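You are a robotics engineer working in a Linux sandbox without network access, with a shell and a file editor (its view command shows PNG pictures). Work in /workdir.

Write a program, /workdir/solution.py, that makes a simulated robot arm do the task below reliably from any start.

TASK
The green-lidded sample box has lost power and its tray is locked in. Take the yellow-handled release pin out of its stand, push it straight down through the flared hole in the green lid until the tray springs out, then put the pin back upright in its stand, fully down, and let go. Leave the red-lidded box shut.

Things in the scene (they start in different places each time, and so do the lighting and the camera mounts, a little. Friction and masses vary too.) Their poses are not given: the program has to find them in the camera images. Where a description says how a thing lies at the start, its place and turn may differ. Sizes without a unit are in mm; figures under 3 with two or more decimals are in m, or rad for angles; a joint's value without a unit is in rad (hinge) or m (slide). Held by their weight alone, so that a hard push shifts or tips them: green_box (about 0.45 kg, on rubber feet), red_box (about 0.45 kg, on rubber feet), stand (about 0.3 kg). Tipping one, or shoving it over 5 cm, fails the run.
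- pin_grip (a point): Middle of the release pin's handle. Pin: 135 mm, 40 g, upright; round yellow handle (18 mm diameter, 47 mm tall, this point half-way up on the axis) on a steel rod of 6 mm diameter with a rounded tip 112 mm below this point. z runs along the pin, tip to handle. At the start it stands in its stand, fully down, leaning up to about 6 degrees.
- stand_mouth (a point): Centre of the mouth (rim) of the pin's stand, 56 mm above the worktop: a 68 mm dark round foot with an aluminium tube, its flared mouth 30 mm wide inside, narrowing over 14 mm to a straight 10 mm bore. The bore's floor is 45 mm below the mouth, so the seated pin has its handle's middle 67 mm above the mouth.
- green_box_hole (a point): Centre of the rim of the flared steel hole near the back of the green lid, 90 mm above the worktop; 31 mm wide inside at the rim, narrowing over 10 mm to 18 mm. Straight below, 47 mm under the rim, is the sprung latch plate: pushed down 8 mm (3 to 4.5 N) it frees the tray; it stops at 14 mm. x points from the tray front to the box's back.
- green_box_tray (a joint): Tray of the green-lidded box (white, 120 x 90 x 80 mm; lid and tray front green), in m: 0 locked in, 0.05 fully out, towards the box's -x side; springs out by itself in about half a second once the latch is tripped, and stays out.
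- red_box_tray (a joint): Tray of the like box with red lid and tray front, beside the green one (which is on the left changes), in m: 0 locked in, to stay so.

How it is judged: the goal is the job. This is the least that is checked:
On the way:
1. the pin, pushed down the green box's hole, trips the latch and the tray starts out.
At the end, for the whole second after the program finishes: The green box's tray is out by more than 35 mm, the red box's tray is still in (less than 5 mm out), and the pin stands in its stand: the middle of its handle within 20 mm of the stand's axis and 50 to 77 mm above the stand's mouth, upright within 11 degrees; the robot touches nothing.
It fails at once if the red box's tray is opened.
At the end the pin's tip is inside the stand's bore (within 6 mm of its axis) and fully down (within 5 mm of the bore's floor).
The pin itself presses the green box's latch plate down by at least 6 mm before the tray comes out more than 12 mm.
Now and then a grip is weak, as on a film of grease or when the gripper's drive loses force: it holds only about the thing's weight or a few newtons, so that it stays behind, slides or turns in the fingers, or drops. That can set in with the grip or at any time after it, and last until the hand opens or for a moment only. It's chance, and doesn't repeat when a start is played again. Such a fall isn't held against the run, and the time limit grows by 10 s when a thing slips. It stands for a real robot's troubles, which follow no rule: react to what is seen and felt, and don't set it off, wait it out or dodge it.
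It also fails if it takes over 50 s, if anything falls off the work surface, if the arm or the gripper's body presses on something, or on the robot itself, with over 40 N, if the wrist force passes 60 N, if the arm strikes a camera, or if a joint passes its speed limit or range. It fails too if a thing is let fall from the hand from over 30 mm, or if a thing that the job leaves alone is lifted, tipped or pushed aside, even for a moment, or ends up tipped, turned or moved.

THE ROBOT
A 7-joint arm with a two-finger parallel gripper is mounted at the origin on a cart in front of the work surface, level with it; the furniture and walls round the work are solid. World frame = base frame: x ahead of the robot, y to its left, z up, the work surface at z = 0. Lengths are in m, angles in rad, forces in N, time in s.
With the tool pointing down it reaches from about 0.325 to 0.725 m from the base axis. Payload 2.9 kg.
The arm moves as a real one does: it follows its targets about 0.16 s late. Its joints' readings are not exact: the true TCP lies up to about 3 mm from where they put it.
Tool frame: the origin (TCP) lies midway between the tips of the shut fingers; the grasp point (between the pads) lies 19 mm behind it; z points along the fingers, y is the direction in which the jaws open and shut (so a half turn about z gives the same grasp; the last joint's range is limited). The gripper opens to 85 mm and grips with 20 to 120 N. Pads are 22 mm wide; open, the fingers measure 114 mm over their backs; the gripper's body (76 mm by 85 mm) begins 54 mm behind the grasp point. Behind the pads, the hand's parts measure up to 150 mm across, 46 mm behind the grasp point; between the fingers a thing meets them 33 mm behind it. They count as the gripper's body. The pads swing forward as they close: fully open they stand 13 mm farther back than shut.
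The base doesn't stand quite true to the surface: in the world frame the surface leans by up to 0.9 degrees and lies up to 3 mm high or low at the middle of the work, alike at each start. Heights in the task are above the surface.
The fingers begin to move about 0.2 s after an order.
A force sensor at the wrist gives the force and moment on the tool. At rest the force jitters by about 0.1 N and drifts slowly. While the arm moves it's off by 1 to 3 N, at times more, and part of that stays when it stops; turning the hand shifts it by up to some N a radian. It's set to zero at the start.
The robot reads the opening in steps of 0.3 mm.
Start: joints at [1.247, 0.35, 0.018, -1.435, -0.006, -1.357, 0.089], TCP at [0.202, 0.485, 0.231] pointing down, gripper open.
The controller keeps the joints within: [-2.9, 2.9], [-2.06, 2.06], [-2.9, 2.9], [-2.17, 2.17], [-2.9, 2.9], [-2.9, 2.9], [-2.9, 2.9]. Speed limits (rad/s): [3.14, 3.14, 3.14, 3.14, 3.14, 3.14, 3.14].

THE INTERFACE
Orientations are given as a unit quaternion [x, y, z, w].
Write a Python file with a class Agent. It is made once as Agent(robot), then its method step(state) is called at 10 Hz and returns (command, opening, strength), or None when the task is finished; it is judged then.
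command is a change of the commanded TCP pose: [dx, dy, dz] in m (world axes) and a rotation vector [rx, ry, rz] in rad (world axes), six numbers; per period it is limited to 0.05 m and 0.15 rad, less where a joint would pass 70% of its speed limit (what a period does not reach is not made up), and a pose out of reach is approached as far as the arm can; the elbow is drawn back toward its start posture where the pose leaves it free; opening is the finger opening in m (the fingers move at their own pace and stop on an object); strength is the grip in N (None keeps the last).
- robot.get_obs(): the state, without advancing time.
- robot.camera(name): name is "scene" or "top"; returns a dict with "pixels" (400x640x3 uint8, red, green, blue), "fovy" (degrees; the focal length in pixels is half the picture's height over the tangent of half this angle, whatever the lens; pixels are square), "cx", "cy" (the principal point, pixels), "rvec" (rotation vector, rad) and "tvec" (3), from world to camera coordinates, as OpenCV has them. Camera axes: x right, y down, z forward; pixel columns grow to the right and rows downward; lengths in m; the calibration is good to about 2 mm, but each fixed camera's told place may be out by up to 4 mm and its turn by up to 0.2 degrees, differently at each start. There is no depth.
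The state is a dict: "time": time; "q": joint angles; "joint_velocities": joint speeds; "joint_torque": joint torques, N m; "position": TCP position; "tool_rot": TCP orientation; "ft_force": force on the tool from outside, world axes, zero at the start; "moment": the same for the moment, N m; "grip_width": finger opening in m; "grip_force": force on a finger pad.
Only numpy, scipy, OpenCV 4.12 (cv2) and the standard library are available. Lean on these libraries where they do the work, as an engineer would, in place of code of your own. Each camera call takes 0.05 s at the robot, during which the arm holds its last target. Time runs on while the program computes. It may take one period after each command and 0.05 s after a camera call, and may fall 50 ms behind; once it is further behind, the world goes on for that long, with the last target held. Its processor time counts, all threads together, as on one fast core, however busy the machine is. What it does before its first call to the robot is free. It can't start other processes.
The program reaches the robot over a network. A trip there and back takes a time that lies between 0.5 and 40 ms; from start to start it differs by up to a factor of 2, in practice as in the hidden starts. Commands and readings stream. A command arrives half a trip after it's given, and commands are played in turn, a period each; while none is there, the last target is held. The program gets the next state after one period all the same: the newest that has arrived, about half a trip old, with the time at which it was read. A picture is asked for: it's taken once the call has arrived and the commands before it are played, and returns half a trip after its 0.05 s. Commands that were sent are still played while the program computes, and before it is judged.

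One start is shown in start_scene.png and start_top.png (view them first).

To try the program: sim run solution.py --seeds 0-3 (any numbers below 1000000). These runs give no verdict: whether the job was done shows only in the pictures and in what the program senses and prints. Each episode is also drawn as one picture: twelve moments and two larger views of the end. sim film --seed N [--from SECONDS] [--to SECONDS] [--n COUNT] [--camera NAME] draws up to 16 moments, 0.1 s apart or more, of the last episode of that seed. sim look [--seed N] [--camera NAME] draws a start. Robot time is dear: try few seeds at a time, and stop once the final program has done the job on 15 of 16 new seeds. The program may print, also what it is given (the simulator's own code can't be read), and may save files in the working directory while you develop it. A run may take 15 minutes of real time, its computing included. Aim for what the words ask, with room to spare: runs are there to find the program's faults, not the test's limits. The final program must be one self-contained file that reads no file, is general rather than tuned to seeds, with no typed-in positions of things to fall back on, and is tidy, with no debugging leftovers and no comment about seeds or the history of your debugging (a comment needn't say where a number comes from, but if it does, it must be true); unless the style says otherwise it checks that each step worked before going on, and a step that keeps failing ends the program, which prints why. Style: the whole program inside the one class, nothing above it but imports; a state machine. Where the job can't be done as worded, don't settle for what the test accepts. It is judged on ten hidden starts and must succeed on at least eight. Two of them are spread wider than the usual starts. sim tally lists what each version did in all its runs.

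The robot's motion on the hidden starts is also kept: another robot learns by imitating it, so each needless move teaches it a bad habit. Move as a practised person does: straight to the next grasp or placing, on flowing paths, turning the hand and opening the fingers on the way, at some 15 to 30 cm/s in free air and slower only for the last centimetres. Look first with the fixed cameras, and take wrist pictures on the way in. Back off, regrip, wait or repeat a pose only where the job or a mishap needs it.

View /workdir/start_scene.png

View /workdir/start_top.png

```bash
cd /workdir; ls -la; sim --help; sim run --help; sim look --help; sim film --help; nproc; python3 -V
```

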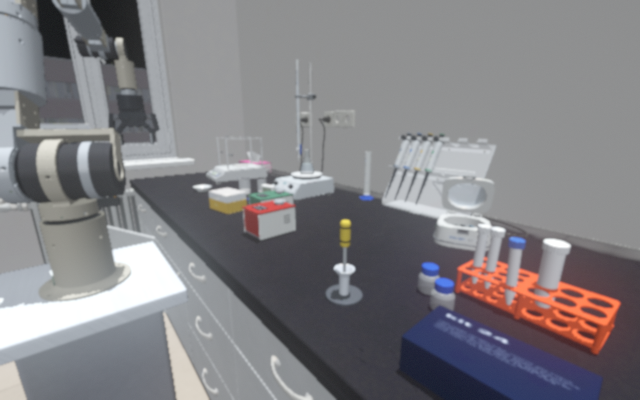

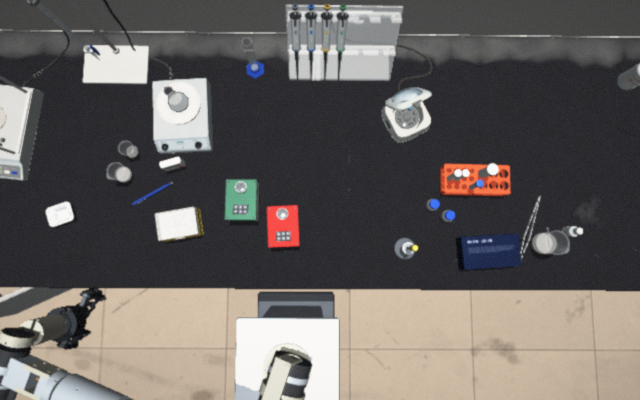

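```text
total 676
drwxr-xr-x  3 agent agent   4096 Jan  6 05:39 .
drwxr-xr-x 23 root  root    4096 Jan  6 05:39 ..
drwxr-xr-x  2 agent agent   4096 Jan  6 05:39 pics
-rw-r--r--  1 agent agent 283719 Jan  1  1970 start_scene.png
-rw-r--r--  1 agent agent 392371 Jan  1  1970 start_top.png
usage: sim [-h] {run,look,film,tally} ...

positional arguments:
  {run,look,film,tally}

options:
  -h, --help            show this help message and exit
usage: sim run [-h] [--seeds SEEDS] [--film] program

positional arguments:
  program

options:
  -h, --help     show this help message and exit
  --seeds SEEDS
  --film
usage: sim look [-h] [--seed SEED] [--camera CAMERA]

options:
  -h, --help       show this help message and exit
  --seed SEED
  --camera CAMERA
usage: sim film [-h] [--seed SEED] [--from START] [--to STOP] [--n N]
                [--camera CAMERA]

options:
  -h, --help       show this help message and exit
  --seed SEED
  --from START
  --to STOP
  --n N
  --camera CAMERA
4
Python 3.13.15
```

```bash
cd /workdir; for s in 0 1 2 3; do sim look --seed $s; done; sim look --seed 0 --camera top; ls -la pics; sim tally; python3 -c "import cv2,scipy,numpy;print(cv2.__version__,scipy.__version__,numpy.__version__)"; pip list 2>/dev/null
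```

```text
picture: /workdir/pics/look_1.png
picture: /workdir/pics/look_2.png
picture: /workdir/pics/look_3.png
picture: /workdir/pics/look_4.png
picture: /workdir/pics/look_5.png
total 1508
drwxr-xr-x 2 agent agent   4096 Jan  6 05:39 .
drwxr-xr-x 3 agent agent   4096 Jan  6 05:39 ..
-rw-r--r-- 1 agent agent 275735 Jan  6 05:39 look_1.png
-rw-r--r-- 1 agent agent 286198 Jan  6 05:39 look_2.png
-rw-r--r-- 1 agent agent 284184 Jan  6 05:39 look_3.png
-rw-r--r-- 1 agent agent 288366 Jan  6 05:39 look_4.png
-rw-r--r-- 1 agent agent 389981 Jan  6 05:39 look_5.png
no runs yet
4.12.0 1.16.1 2.3.5
```

```bash
cd /workdir; mkdir -p data; cat > probe.py <<'E'
import numpy as np, pickle, os, time
class Agent:
    def __init__(s, robot):
        s.r=robot
    def step(s, st):
        d={'st':st}
        for n in ('scene','top'):
            d[n]=[s.r.camera(n) for _ in range(2)]
        k=len(os.listdir('/workdir/data'))
        pickle.dump(d,open('/workdir/data/p%03d.pkl'%k,'wb'))
        print(k,st)
        for n in ('scene','top'): print({a:b for a,b in d[n][0].items() if a!='pixels'})
        return None
E
sim run probe.py --seeds 0-3; ls data pics
```

```text
seed 0: ran (1.58 s)
  peaks (forces smoothed over 0.04 s; joint_speed as a share of its limit): {'wrist_N': 0.39, 'joint_speed': 0.0}
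  printed:
    1 {'time': 0.0, 'q': array([ 1.25112585e+00,  3.54664768e-01,  2.23465747e-02, -1.43474340e+00,
           -1.13834004e-03, -1.35746843e+00,  9.11560939e-02]), 'joint_velocities': array([-9.16646534e-03,  7.07703227e-05, -5.41717727e-03,  8.39576565e-04,
           -3.34014536e-03,  4.67461320e-04,  1.01887907e-04]), 'joint_torque': array([-7.45713386e-01, -2.31926240e+01, -1.64118519e+00,  1.72369803e+01,
           -1.13782286e+00,  2.65752548e-02,  1.50102646e-02]), 'position': array([0.19643485, 0.48685433, 0.22821067]), 'tool_rot': array([ 0.83059509,  0.55686084, -0.00411393, -0.00094263]), 'ft_force': array([0., 0., 0.]), 'moment': array([-0.00348258, -0.00225266, -0.00523835]), 'grip_force': 0.0, 'grip_width': 0.085536}
    {'fovy': 67.01543361981683, 'cx': 315.847895256843, 'cy': 204.90015541453283, 'rvec': array([ 1.73067321, -0.61437405,  0.42338651]), 'tvec': array([-0.46522422,  0.16781809,  0.64471948])}
    {'fovy': 48.96611035423485, 'cx': 316.1424352986285, 'cy': 198.96498323480648, 'rvec': array([ 2.17158231, -2.16225424,  0.1217903 ]), 'tvec': array([-0.07646314,  0.54201513,  1.35281652])}
seed 1: ran (1.61 s)
  peaks (forces smoothed over 0.04 s; joint_speed as a share of its limit): {'wrist_N': 0.39, 'joint_speed': 0.0}
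  printed:
    0 {'time': 0.0, 'q': array([ 1.25115191e+00,  3.54688644e-01,  2.23102420e-02, -1.43476933e+00,
           -1.13098050e-03, -1.35739952e+00,  9.11045990e-02]), 'joint_velocities': array([-0.00903999,  0.00039198, -0.00376704,  0.00158781, -0.00323158,
           -0.00018905,  0.00034968]), 'joint_torque': array([-7.43528589e-01, -2.31763670e+01, -1.63336988e+00,  1.72563324e+01,
           -1.12334137e+00,  3.28190687e-02,  1.47557243e-02]), 'position': array([0.19643911, 0.48686203, 0.22818922]), 'tool_rot': array([ 0.83058351,  0.55687816, -0.00410504, -0.00094678]), 'ft_force': array([0., 0., 0.]), 'moment': array([ 0.00516926, -0.01182702,  0.00349914]), 'grip_force': 0.0, 'grip_width': 0.085536}
    {'fovy': 67.01543361981683, 'cx': 315.847895256843, 'cy': 204.90015541453283, 'rvec': array([ 1.74487966, -0.60507296,  0.45084176]), 'tvec': array([-0.47889396,  0.16174749,  0.61794754])}
    {'fovy': 48.96611035423485, 'cx': 316.1424352986285, 'cy': 198.96498323480648, 'rvec': array([ 2.16175489, -2.20295833,  0.10143075]), 'tvec': array([-0.0846885 ,  0.51224825,  1.36215877])}
seed 2: ran (1.57 s)
  peaks (forces smoothed over 0.04 s; joint_speed as a share of its limit): {'wrist_N': 0.39, 'joint_speed': 0.0}
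  printed:
    2 {'time': 0.0, 'q': array([ 1.25118697e+00,  3.54689536e-01,  2.23269980e-02, -1.43474583e+00,
           -1.15932511e-03, -1.35737862e+00,  9.11219615e-02]), 'joint_velocities': array([-7.76240055e-03,  7.37063221e-04, -4.18255392e-03,  2.09032470e-04,
           -3.33834681e-03, -6.30366974e-04,  8.23226003e-05]), 'joint_torque': array([-7.46006668e-01, -2.31912891e+01, -1.65766720e+00,  1.72368030e+01,
           -1.13336910e+00,  2.76785920e-02, -2.57421436e-03]), 'position': array([0.19642783, 0.48688587, 0.22819834]), 'tool_rot': array([ 0.83057263,  0.55689455, -0.00408124, -0.00095191]), 'ft_force': array([0., 0., 0.]), 'moment': array([ 0.00130186,  0.00679189, -0.00369912]), 'grip_force': 0.0, 'grip_width': 0.085536}
    {'fovy': 67.01543361981683, 'cx': 315.847895256843, 'cy': 204.90015541453283, 'rvec': array([ 1.75651199, -0.59787586,  0.45245658]), 'tvec': array([-0.47505726,  0.15130115,  0.64874531])}
    {'fovy': 48.96611035423485, 'cx': 316.1424352986285, 'cy': 198.96498323480648, 'rvec': array([ 2.13477675, -2.19810638,  0.11064734]), 'tvec': array([-0.07128079,  0.52814778,  1.38073329])}
seed 3: ran (1.62 s)
  peaks (forces smoothed over 0.04 s; joint_speed as a share of its limit): {'wrist_N': 0.39, 'joint_speed': 0.0}
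  printed:
    3 {'time': 0.0, 'q': array([ 1.25116171e+00,  3.54684849e-01,  2.23009768e-02, -1.43474879e+00,
           -1.09591646e-03, -1.35741325e+00,  9.11301766e-02]), 'joint_velocities': array([-8.21386986e-03,  9.07762831e-04, -4.87156045e-03,  4.10409956e-04,
           -3.75737697e-03, -1.37182057e-03, -3.04678730e-05]), 'joint_torque': array([-7.29501610e-01, -2.31843468e+01, -1.64917961e+00,  1.72219562e+01,
           -1.13379175e+00,  3.71145430e-02,  1.81486226e-02]), 'position': array([0.1964292 , 0.48686814, 0.22819751]), 'tool_rot': array([ 0.83059239,  0.55686484, -0.00411072, -0.00096206]), 'ft_force': array([0., 0., 0.]), 'moment': array([-0.00344037, -0.00478273, -0.00731362]), 'grip_force': 0.0, 'grip_width': 0.085536}
    {'fovy': 67.01543361981683, 'cx': 315.847895256843, 'cy': 204.90015541453283, 'rvec': array([ 1.75718815, -0.55730338,  0.45467399]), 'tvec': array([-0.46627717,  0.15432097,  0.64367013])}
    {'fovy': 48.96611035423485, 'cx': 316.1424352986285, 'cy': 198.96498323480648, 'rvec': array([ 2.15921642, -2.18691292,  0.09671899]), 'tvec': array([-0.07862953,  0.52427865,  1.3811304 ])}
4 run
data:
p000.pkl
p001.pkl
p002.pkl
p003.pkl

pics:
look_1.png
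look_2.png
look_3.png
look_4.png
look_5.png
```

```bash
cd /workdir; cat > v.py <<'E'
import pickle,cv2,numpy as np,glob
fs=sorted(glob.glob('data/p*.pkl'))
rows=[]
for f in fs:
    d=pickle.load(open(f,'rb'))
    for n in('scene','top'):
        c=d[n][0];R=cv2.Rodrigues(c['rvec'])[0];print(n,-R.T@c['tvec'],np.std(d[n][0]['pixels'].astype(float)-d[n][1]['pixels']))
    a=d['scene'][0]['pixels'][130:350,130:470];b=d['top'][0]['pixels'][120:340,150:490]
    rows.append(cv2.resize(np.hstack([a,b]),None,fx=2.5,fy=2.5,interpolation=cv2.INTER_CUBIC))
cv2.imwrite('pics/a.png',np.vstack(rows[:2])[...,::-1]);cv2.imwrite('pics/b.png',np.vstack(rows[2:4])[...,::-1])
E
python3 v.py
```

View /workdir/pics/a.png

View /workdir/pics/b.png

```text
scene [ 0.04108476 -0.73671804  0.30482685] 0.9978116562748925
top [ 0.39418516 -0.08131213  1.40109005] 2.9171652013668976
scene [ 0.02571694 -0.7545255   0.30048228] 0.9089422967918801
top [ 0.39197565 -0.06986214  1.40399926] 2.851479820333906
scene [ 0.02184001 -0.75642073  0.3111151 ] 0.9708734761761442
top [ 0.3790749  -0.08783939  1.42794675] 2.9545881176915323
scene [ 0.0307984  -0.7451901   0.31509326] 0.9859038088400781
top [ 0.39449177 -0.0883973   1.42307205] 2.8795997004422897
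```

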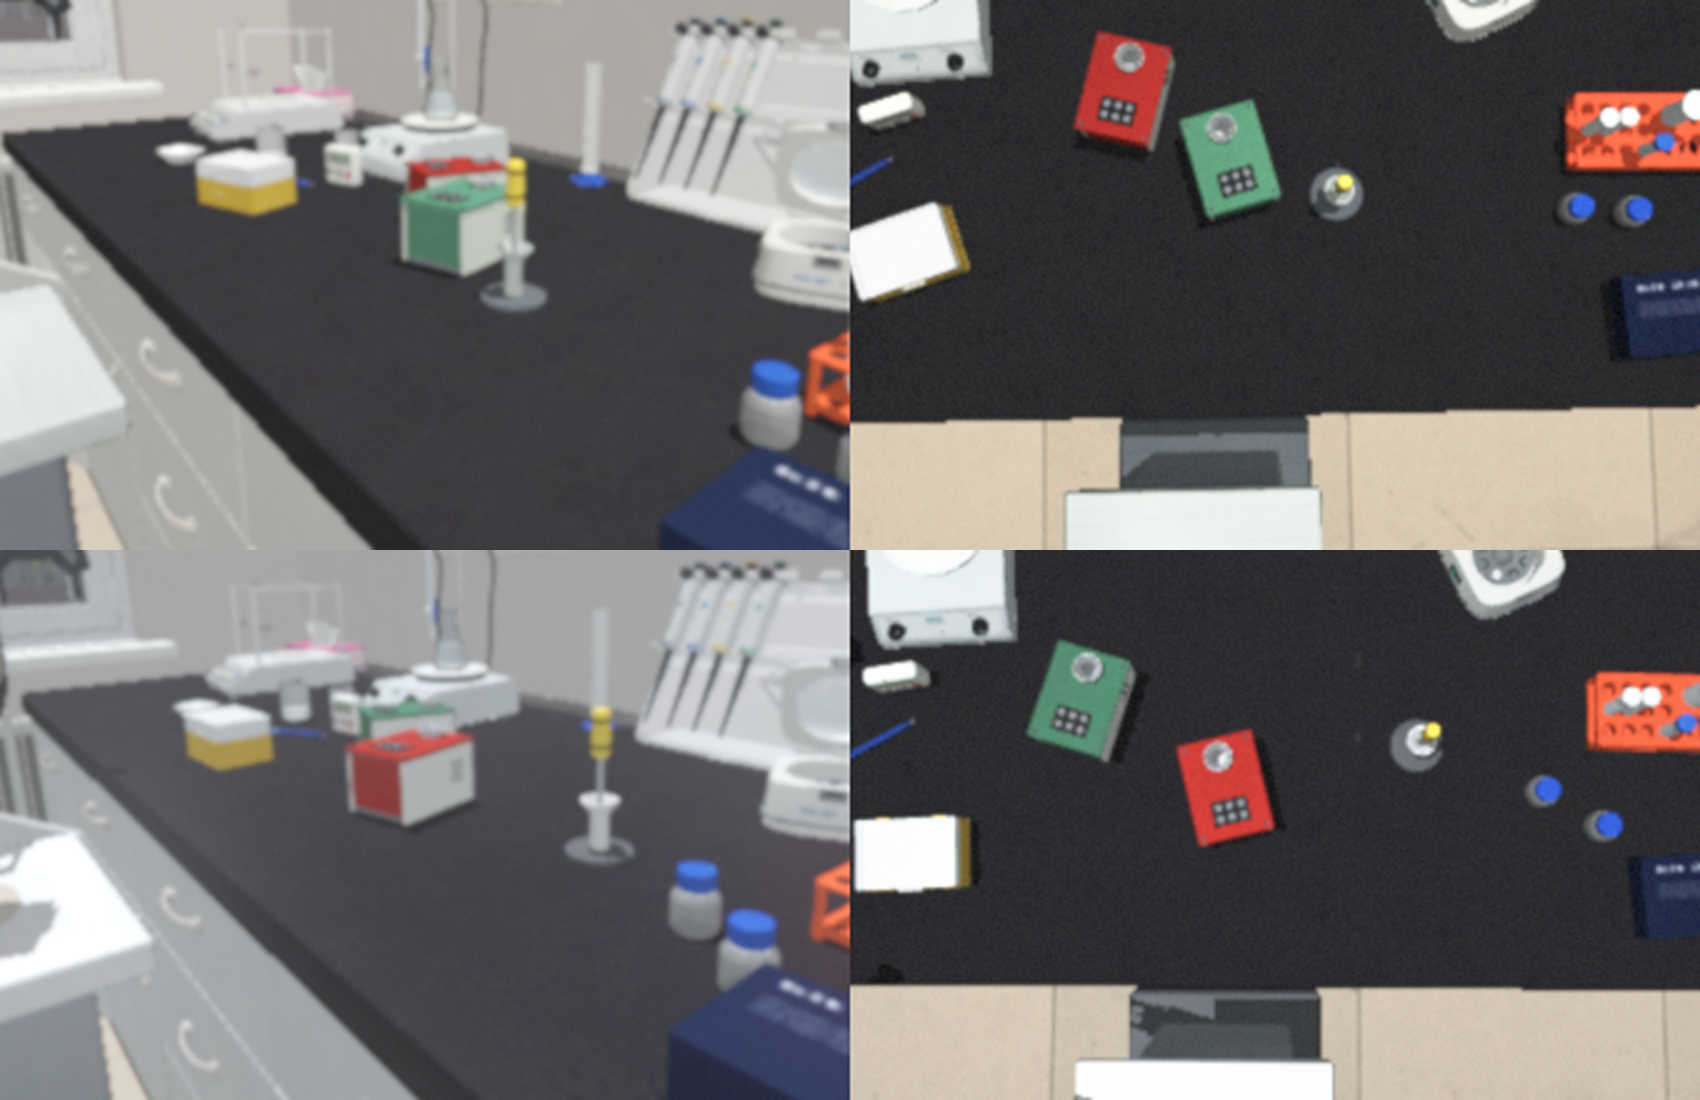

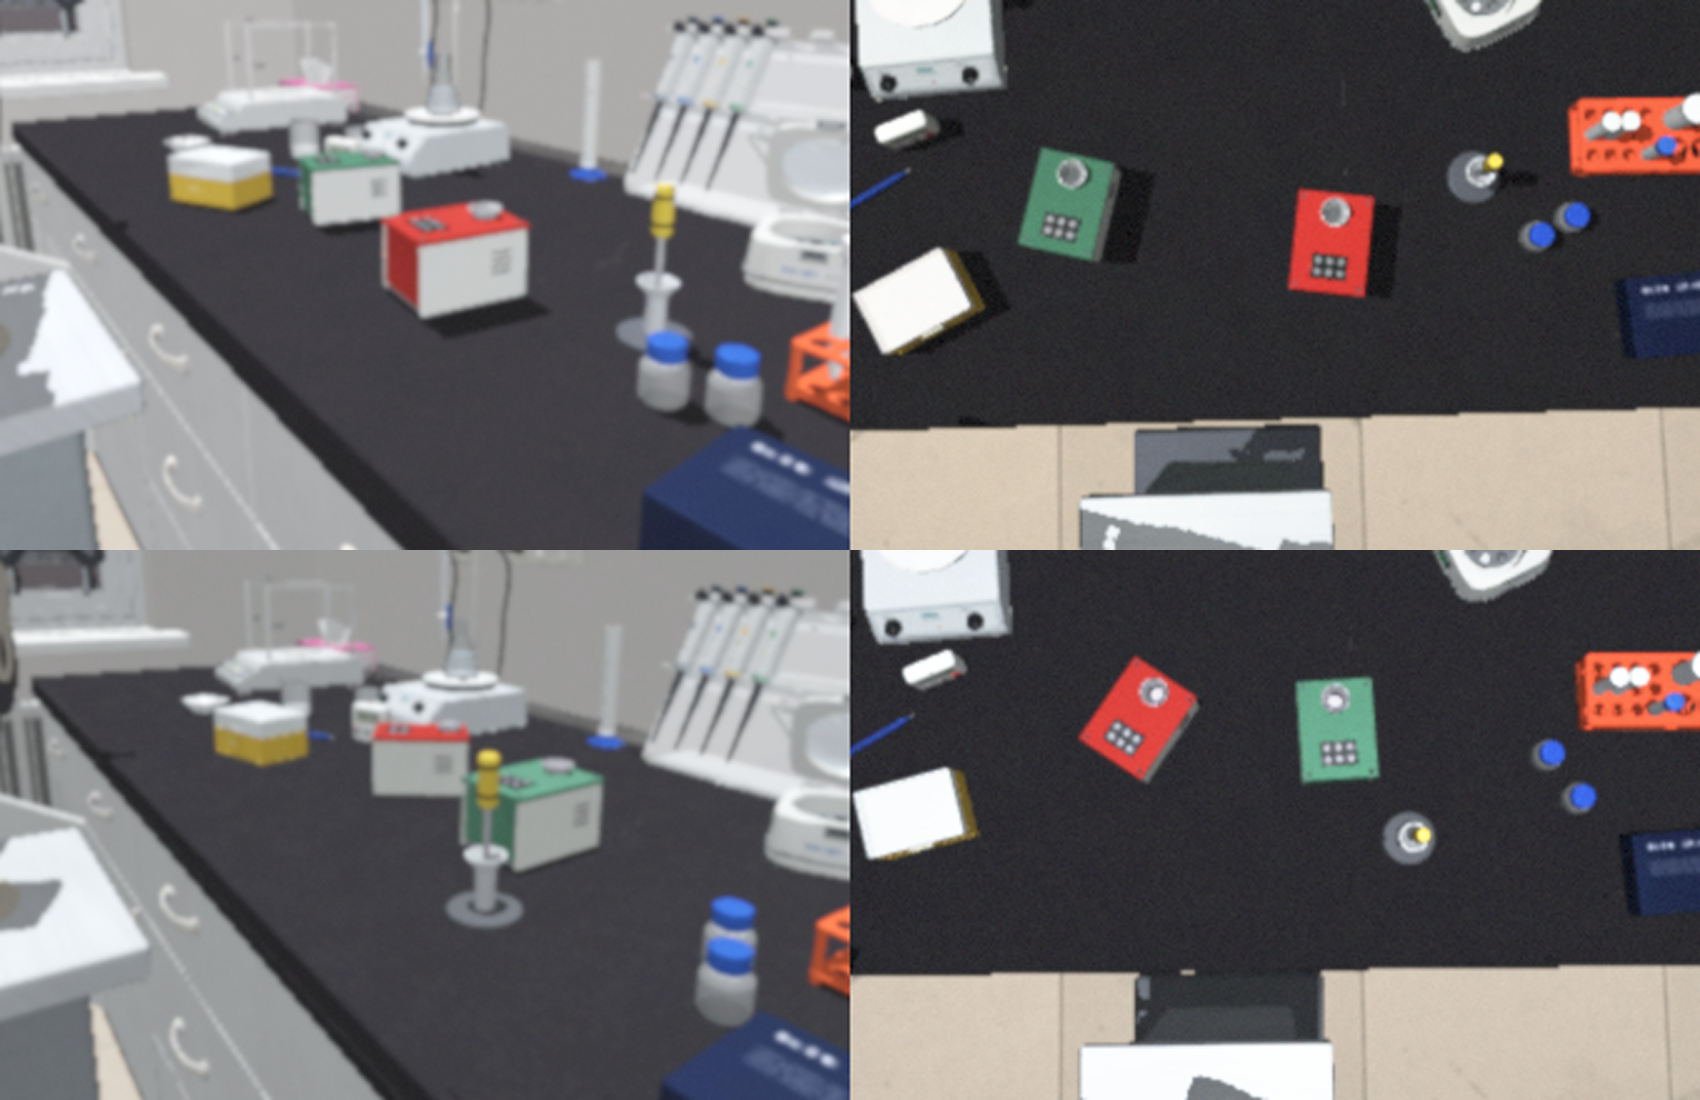

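```bash
cd /workdir; cat > v2.py <<'E'
import pickle,cv2,numpy as np,glob
fs=sorted(glob.glob('data/p*.pkl'))
cols=[]
def blob(m):
    n,l,s,c=cv2.connectedComponentsWithStats(m.astype(np.uint8));return s[1:],c[1:]
for f in fs:
    d=pickle.load(open(f,'rb'))
    t=d['top'][0]['pixels'];s=d['scene'][0]['pixels']
    h=cv2.cvtColor(t,cv2.COLOR_RGB2HSV)
    st,c=blob((h[...,0]>55)&(h[...,0]<90)&(h[...,1]>80)&(h[...,2]>60));g=c[st[:,4].argmax()].astype(int)
    m=(h[...,0]>20)&(h[...,0]<35)&(h[...,1]>130)&(h[...,2]>120);m[:,:280]=0;m[:100]=0;m[290:]=0
    st,c=blob(m);y=c[st[:,4].argmax()].astype(int)
    h=cv2.cvtColor(s,cv2.COLOR_RGB2HSV)
    m=(h[...,0]>20)&(h[...,0]<35)&(h[...,1]>130)&(h[...,2]>120);m[:,:280]=0
    st,c=blob(m);z=c[st[:,4].argmax()].astype(int)
    up=lambda a,k:cv2.resize(a,None,fx=k,fy=k,interpolation=cv2.INTER_NEAREST)
    cols.append(np.vstack([up(t[g[1]-30:g[1]+30,g[0]-30:g[0]+30],6),up(t[y[1]-15:y[1]+21,y[0]-20:y[0]+16],10),up(s[z[1]-18:z[1]+62,z[0]-22:z[0]+23],8)]))
    print(t[g[1],g[0]],t[y[1],y[0]],s[z[1],z[0]])
cv2.imwrite('pics/a.png',np.hstack(cols)[...,::-1])
E
python3 v2.py
```

View /workdir/pics/a.png

```text
[ 99 164 128] [251 245 118] [214 195  84]
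[ 88 144 117] [253 247 120] [184 172  85]
[ 83 139 110] [250 239 107] [198 180  76]
[106 174 144] [160 139  64] [164 146  60]
```

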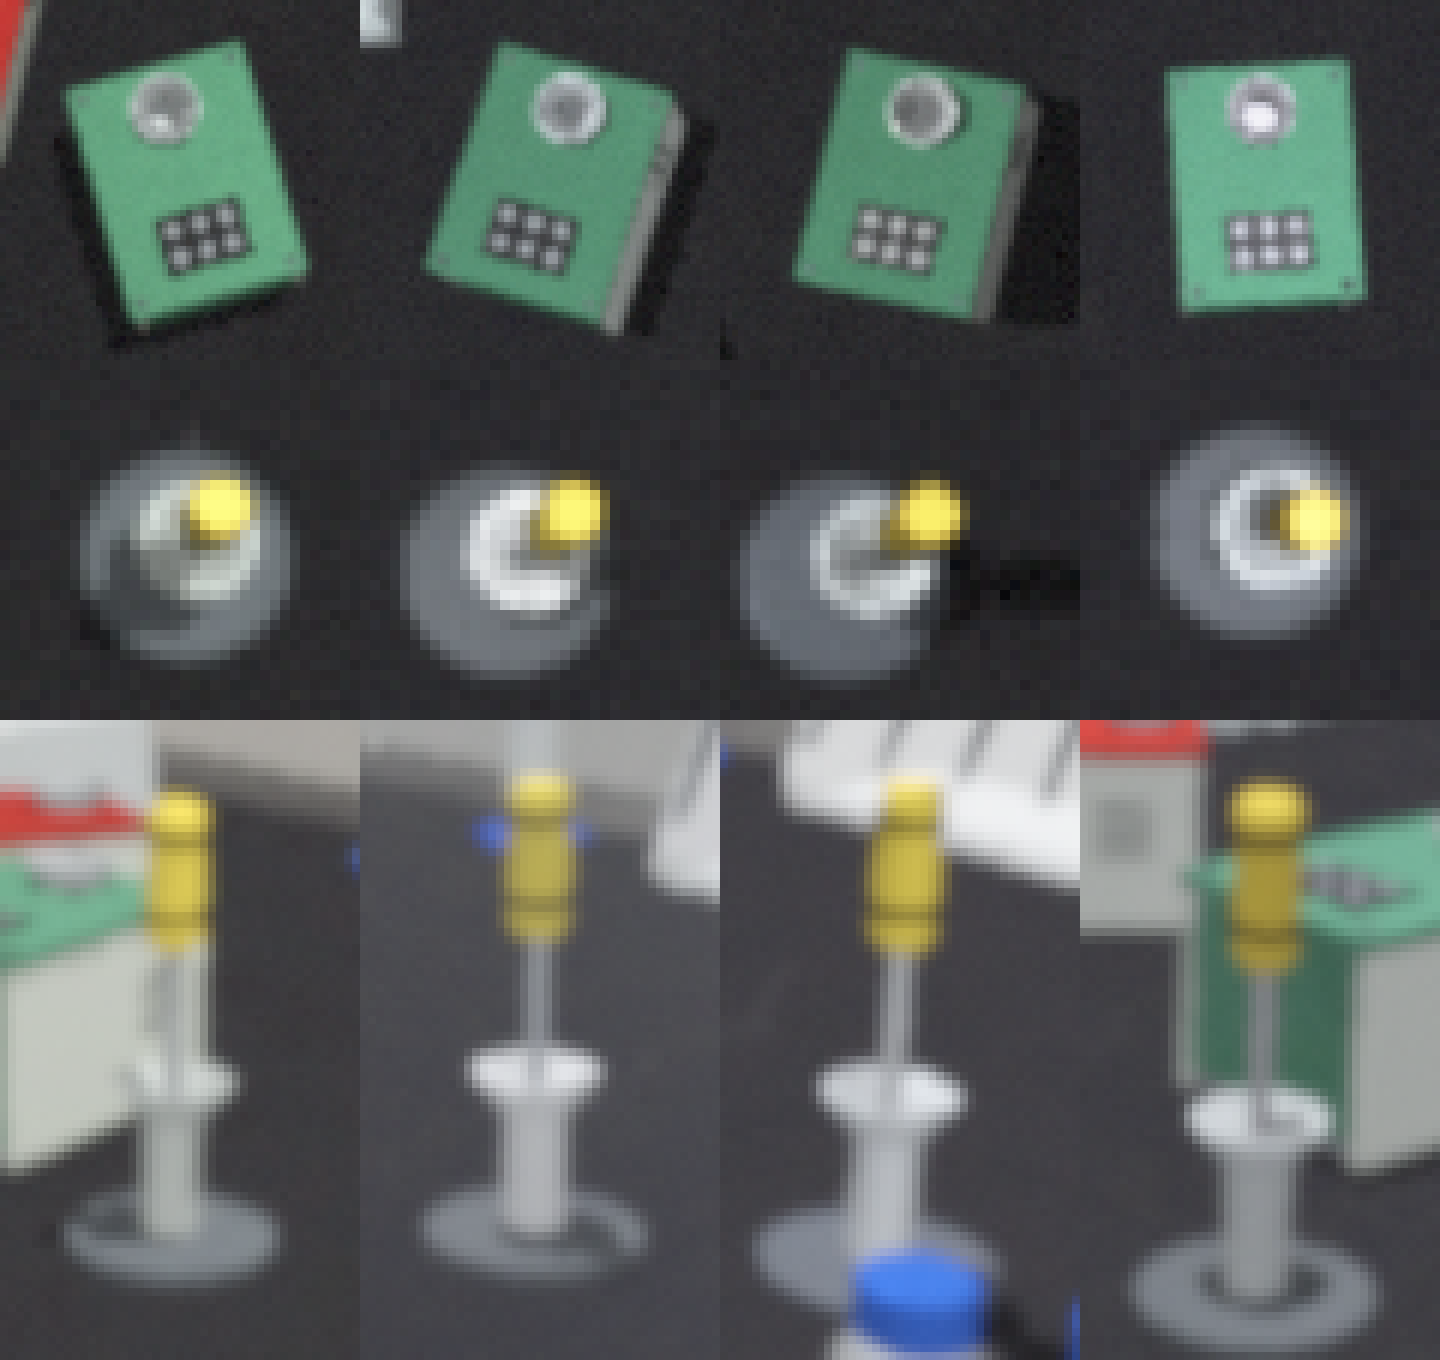

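```bash
cd /workdir; cat > per.py <<'E'
import pickle,cv2,numpy as np,glob
def cam(c):
    R=cv2.Rodrigues(c['rvec'])[0];f=200/np.tan(np.radians(c['fovy'])/2)
    K=np.array([[f,0,c['cx']],[0,f,c['cy']],[0,0,1]])
    return dict(P=K@np.c_[R,c['tvec']],eye=-R.T@c['tvec'],im=c['pixels'].astype(np.float32))
def proj(v,p):
    h=np.asarray(p)@v['P'][:,:3].T+v['P'][:,3];return h[...,:2]/h[...,2:]
def ray(v,uv):
    d=np.linalg.solve(v['P'][:,:3],[*uv,1]);return d/np.linalg.norm(d)
def onz(v,uv,z):
    d=ray(v,uv);return v['eye']+d*(z-v['eye'][2])/d[2]
def sample(v,p):
    uv=proj(v,p).astype(np.float32);return cv2.remap(v['im'],uv[...,0],uv[...,1],cv2.INTER_CUBIC)
def patch(v,c,a,b,na,nb,res):
    i,j=np.meshgrid(np.arange(-na,na+1)*res,np.arange(-nb,nb+1)*res)
    return sample(v,c+i[...,None]*a+j[...,None]*b)
X,Y,Z=np.eye(3)
def circle(v,c,r,search,feat):
    res=.0005;n=int((r+search+.003)/res)
    p=patch(v,c,X,Y,n,n,res);g,w=feat(p)
    gx=cv2.Sobel(g,cv2.CV_32F,1,0)*w;gy=cv2.Sobel(g,cv2.CV_32F,0,1)*w
    m=np.hypot(gx,gy);s=1/np.sqrt(m+20);gx*=s;gy*=s
    k=int((r+.003)/res);i,j=np.meshgrid(*[np.arange(-k,k+1)*res]*2);d=np.hypot(i,j)+1e-9
    ring=np.exp(-.5*((d-r)/.001)**2);ring/=ring.sum()
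    sc=-(cv2.matchTemplate(gx,(ring*i/d).astype(np.float32),cv2.TM_CCORR)+cv2.matchTemplate(gy,(ring*j/d).astype(np.float32),cv2.TM_CCORR))
    _,b,_,l=cv2.minMaxLoc(sc)
    return c+np.r_[(np.array(l)-(n-k))*res,0],b
def yel(p): return np.minimum(p[...,0],p[...,1])-p[...,2]
def grn(p): return p[...,1]-p[...,0]
def fstand(p): return p[...,2].copy(),cv2.erode((yel(p)<20).astype(np.float32),np.ones((7,7)))
def fhole(p): return -2*grn(p),1
if __name__=='__main__':
  np.set_printoptions(precision=1,suppress=True,linewidth=200)
  for f in sorted(glob.glob('data/p*.pkl')):
    d=pickle.load(open(f,'rb'));t=cam(d['top'][0]);s=cam(d['scene'][0])
    def blob(m,w):
        n,l,st,c=cv2.connectedComponentsWithStats(m.astype(np.uint8));k=1+st[1:,4].argmax();return l==k,c[k]
    m=yel(t['im'])>45;m[:,:280]=0;m[:100]=0;m[290:]=0;m&=t['im'][...,1]>.75*t['im'][...,0]
    _,c=blob(m,0);h=onz(t,c,.123)
    m=yel(s['im'])>45;m[:,:280]=0;m&=s['im'][...,1]>.75*s['im'][...,0]
    _,c=blob(m,0);r=ray(s,c);e=h-s['eye'];hs=s['eye']+r*(e[:2]@r[:2])/(r[:2]@r[:2])
    print(f,'handle',h*1e3,(hs-h)*1e3)
    for z,rs in((.056,(.015,.016,.017,.018,.019)),(.005,(.033,.034,.035))):
        for r in rs:
            c,b=circle(t,np.r_[h[:2],z],r,.018,fstand);print('   ',r,(c-h)*1e3,round(b,1))
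    l,c=blob((grn(t['im'])>25)&(t['im'][...,1]>t['im'][...,2]+10),0);c=onz(t,c,.08)
    p=patch(t,c,X,Y,100,100,.001);g=grn(p);m=(g>np.median(g[g>25])/2)
    l,_=blob(m,0);rect=cv2.minAreaRect(cv2.findNonZero(l.astype(np.uint8)));print(' lid',c*1e3,rect)
    c=c+np.r_[(np.array(rect[0])-100)*.001,0];a=np.radians(rect[2]+(0 if rect[1][0]>rect[1][1] else 90));a=np.array([np.cos(a),np.sin(a),0]);a*=np.sign(a[0])
    for r in(.016,.017,.018):
        hh,b=circle(t,c+a*.04+Z*.01,r,.01,fhole);print('   ',r,hh*1e3,(hh-c)@a*1e3,(hh-c)@np.cross(Z,a)*1e3,round(b,1))
E
python3 per.py
```

```text
data/p000.pkl handle [ 519.1 -185.3  123. ] [ 4.6 -4.1 -0.3]
    0.015 [-17.5 -11.  -67. ] 3.2
    0.016 [-18.  -10.5 -67. ] 3.2
    0.017 [ -3.5   1.5 -67. ] 3.3
    0.018 [ -2.5   1.  -67. ] 4.3
    0.019 [ -2.   1. -67.] 4.8
    0.033 [  -2.5    1.  -118. ] 5.3
    0.034 [  -3.    1. -118.] 5.4
    0.035 [  -3.     1.5 -118. ] 5.1
 lid [555.1 -51.   80. ] ((100.43690490722656, 100.05130004882812), (125.4758529663086, 94.40941619873047), 15.350133895874023)
    0.016 [589.6 -39.8  90. ] 35.79289074942839 1.6733893013145387 6.3
    0.017 [590.6 -40.3  90. ] 36.6248584403023 0.926509283278213 7.1
    0.018 [591.1 -40.8  90. ] 36.974663051219316 0.31198773428165183 7.5
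data/p001.pkl handle [ 553.3 -268.8  123. ] [-1.4  1.6  0.7]
    0.015 [ -5.    7.5 -67. ] 3.3
    0.016 [ -4.    6.5 -67. ] 3.8
    0.017 [ -3.5   4.  -67. ] 4.6
    0.018 [ -3.   3. -67.] 5.7
    0.019 [ -2.5   2.5 -67. ] 6.3
    0.033 [  -4.     2.5 -118. ] 4.4
    0.034 [  -3.5    2.  -118. ] 4.4
    0.035 [  -3.     1.5 -118. ] 4.2
 lid [596.2 155.5  80. ] ((101.40657043457031, 100.0501708984375), (94.00360870361328, 125.78181457519531), 73.0724868774414)
    0.016 [631.9 141.4  90. ] 36.90120852136693 -3.5563311673620466 5.1
    0.017 [631.9 142.4  90. ] 36.610046904608936 -2.599657287230019 5.9
    0.018 [632.4 142.9  90. ] 36.942803036296 -1.9757395387849894 6.5
data/p002.pkl handle [ 551.9 -360.   123. ] [-4.4  5.7 -5.1]
    0.015 [ 10.5  16.  -67. ] 2.8
    0.016 [ -5.   6. -67.] 3.1
    0.017 [ -4.    4.5 -67. ] 4.2
    0.018 [ -3.5   3.5 -67. ] 5.3
    0.019 [ -3.   3. -67.] 5.8
    0.033 [  -4.    4. -118.] 4.5
    0.034 [  -3.5    3.  -118. ] 4.5
    0.035 [  -3.5    3.  -118. ] 4.1
 lid [520.5 161.   80. ] ((100.90763854980469, 99.88714599609375), (94.14338684082031, 124.59066009521484), 75.71890258789062)
    0.016 [557.7 150.6  90. ] 37.70059673772623 -1.1012468558158324 4.7
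    0.017 [556.7 149.6  90. ] 36.978178880004705 -2.3170233315074173 5.5
    0.018 [556.7 149.6  90. ] 36.978178880004705 -2.3170233315074173 6.1
data/p003.pkl handle [ 409.2 -268.6  123. ] [-4.5  3.5  3.4]
    0.015 [ 13.  18. -67.] 2.8
    0.016 [ -2.    5.5 -67. ] 3.1
    0.017 [ -2.    3.5 -67. ] 4.2
    0.018 [ -1.5   2.5 -67. ] 5.3
    0.019 [ -1.5   1.5 -67. ] 6.0
    0.033 [  -2.    1. -118.] 5.5
    0.034 [  -2.    1. -118.] 5.5
    0.035 [  -2.     1.5 -118. ] 5.1
 lid [ 540.  -172.4   80. ] ((100.60420227050781, 99.51310729980469), (125.40167236328125, 94.53456115722656), 2.7702159881591797)
    0.016 [ 577.  -170.9   90. ] 36.50409011427683 0.16915694163300263 6.9
    0.017 [ 577.5 -170.9   90. ] 37.00350581223723 0.14499166425685991 7.8
    0.018 [ 577.5 -170.9   90. ] 37.00350581223723 0.14499166425685991 8.1
```

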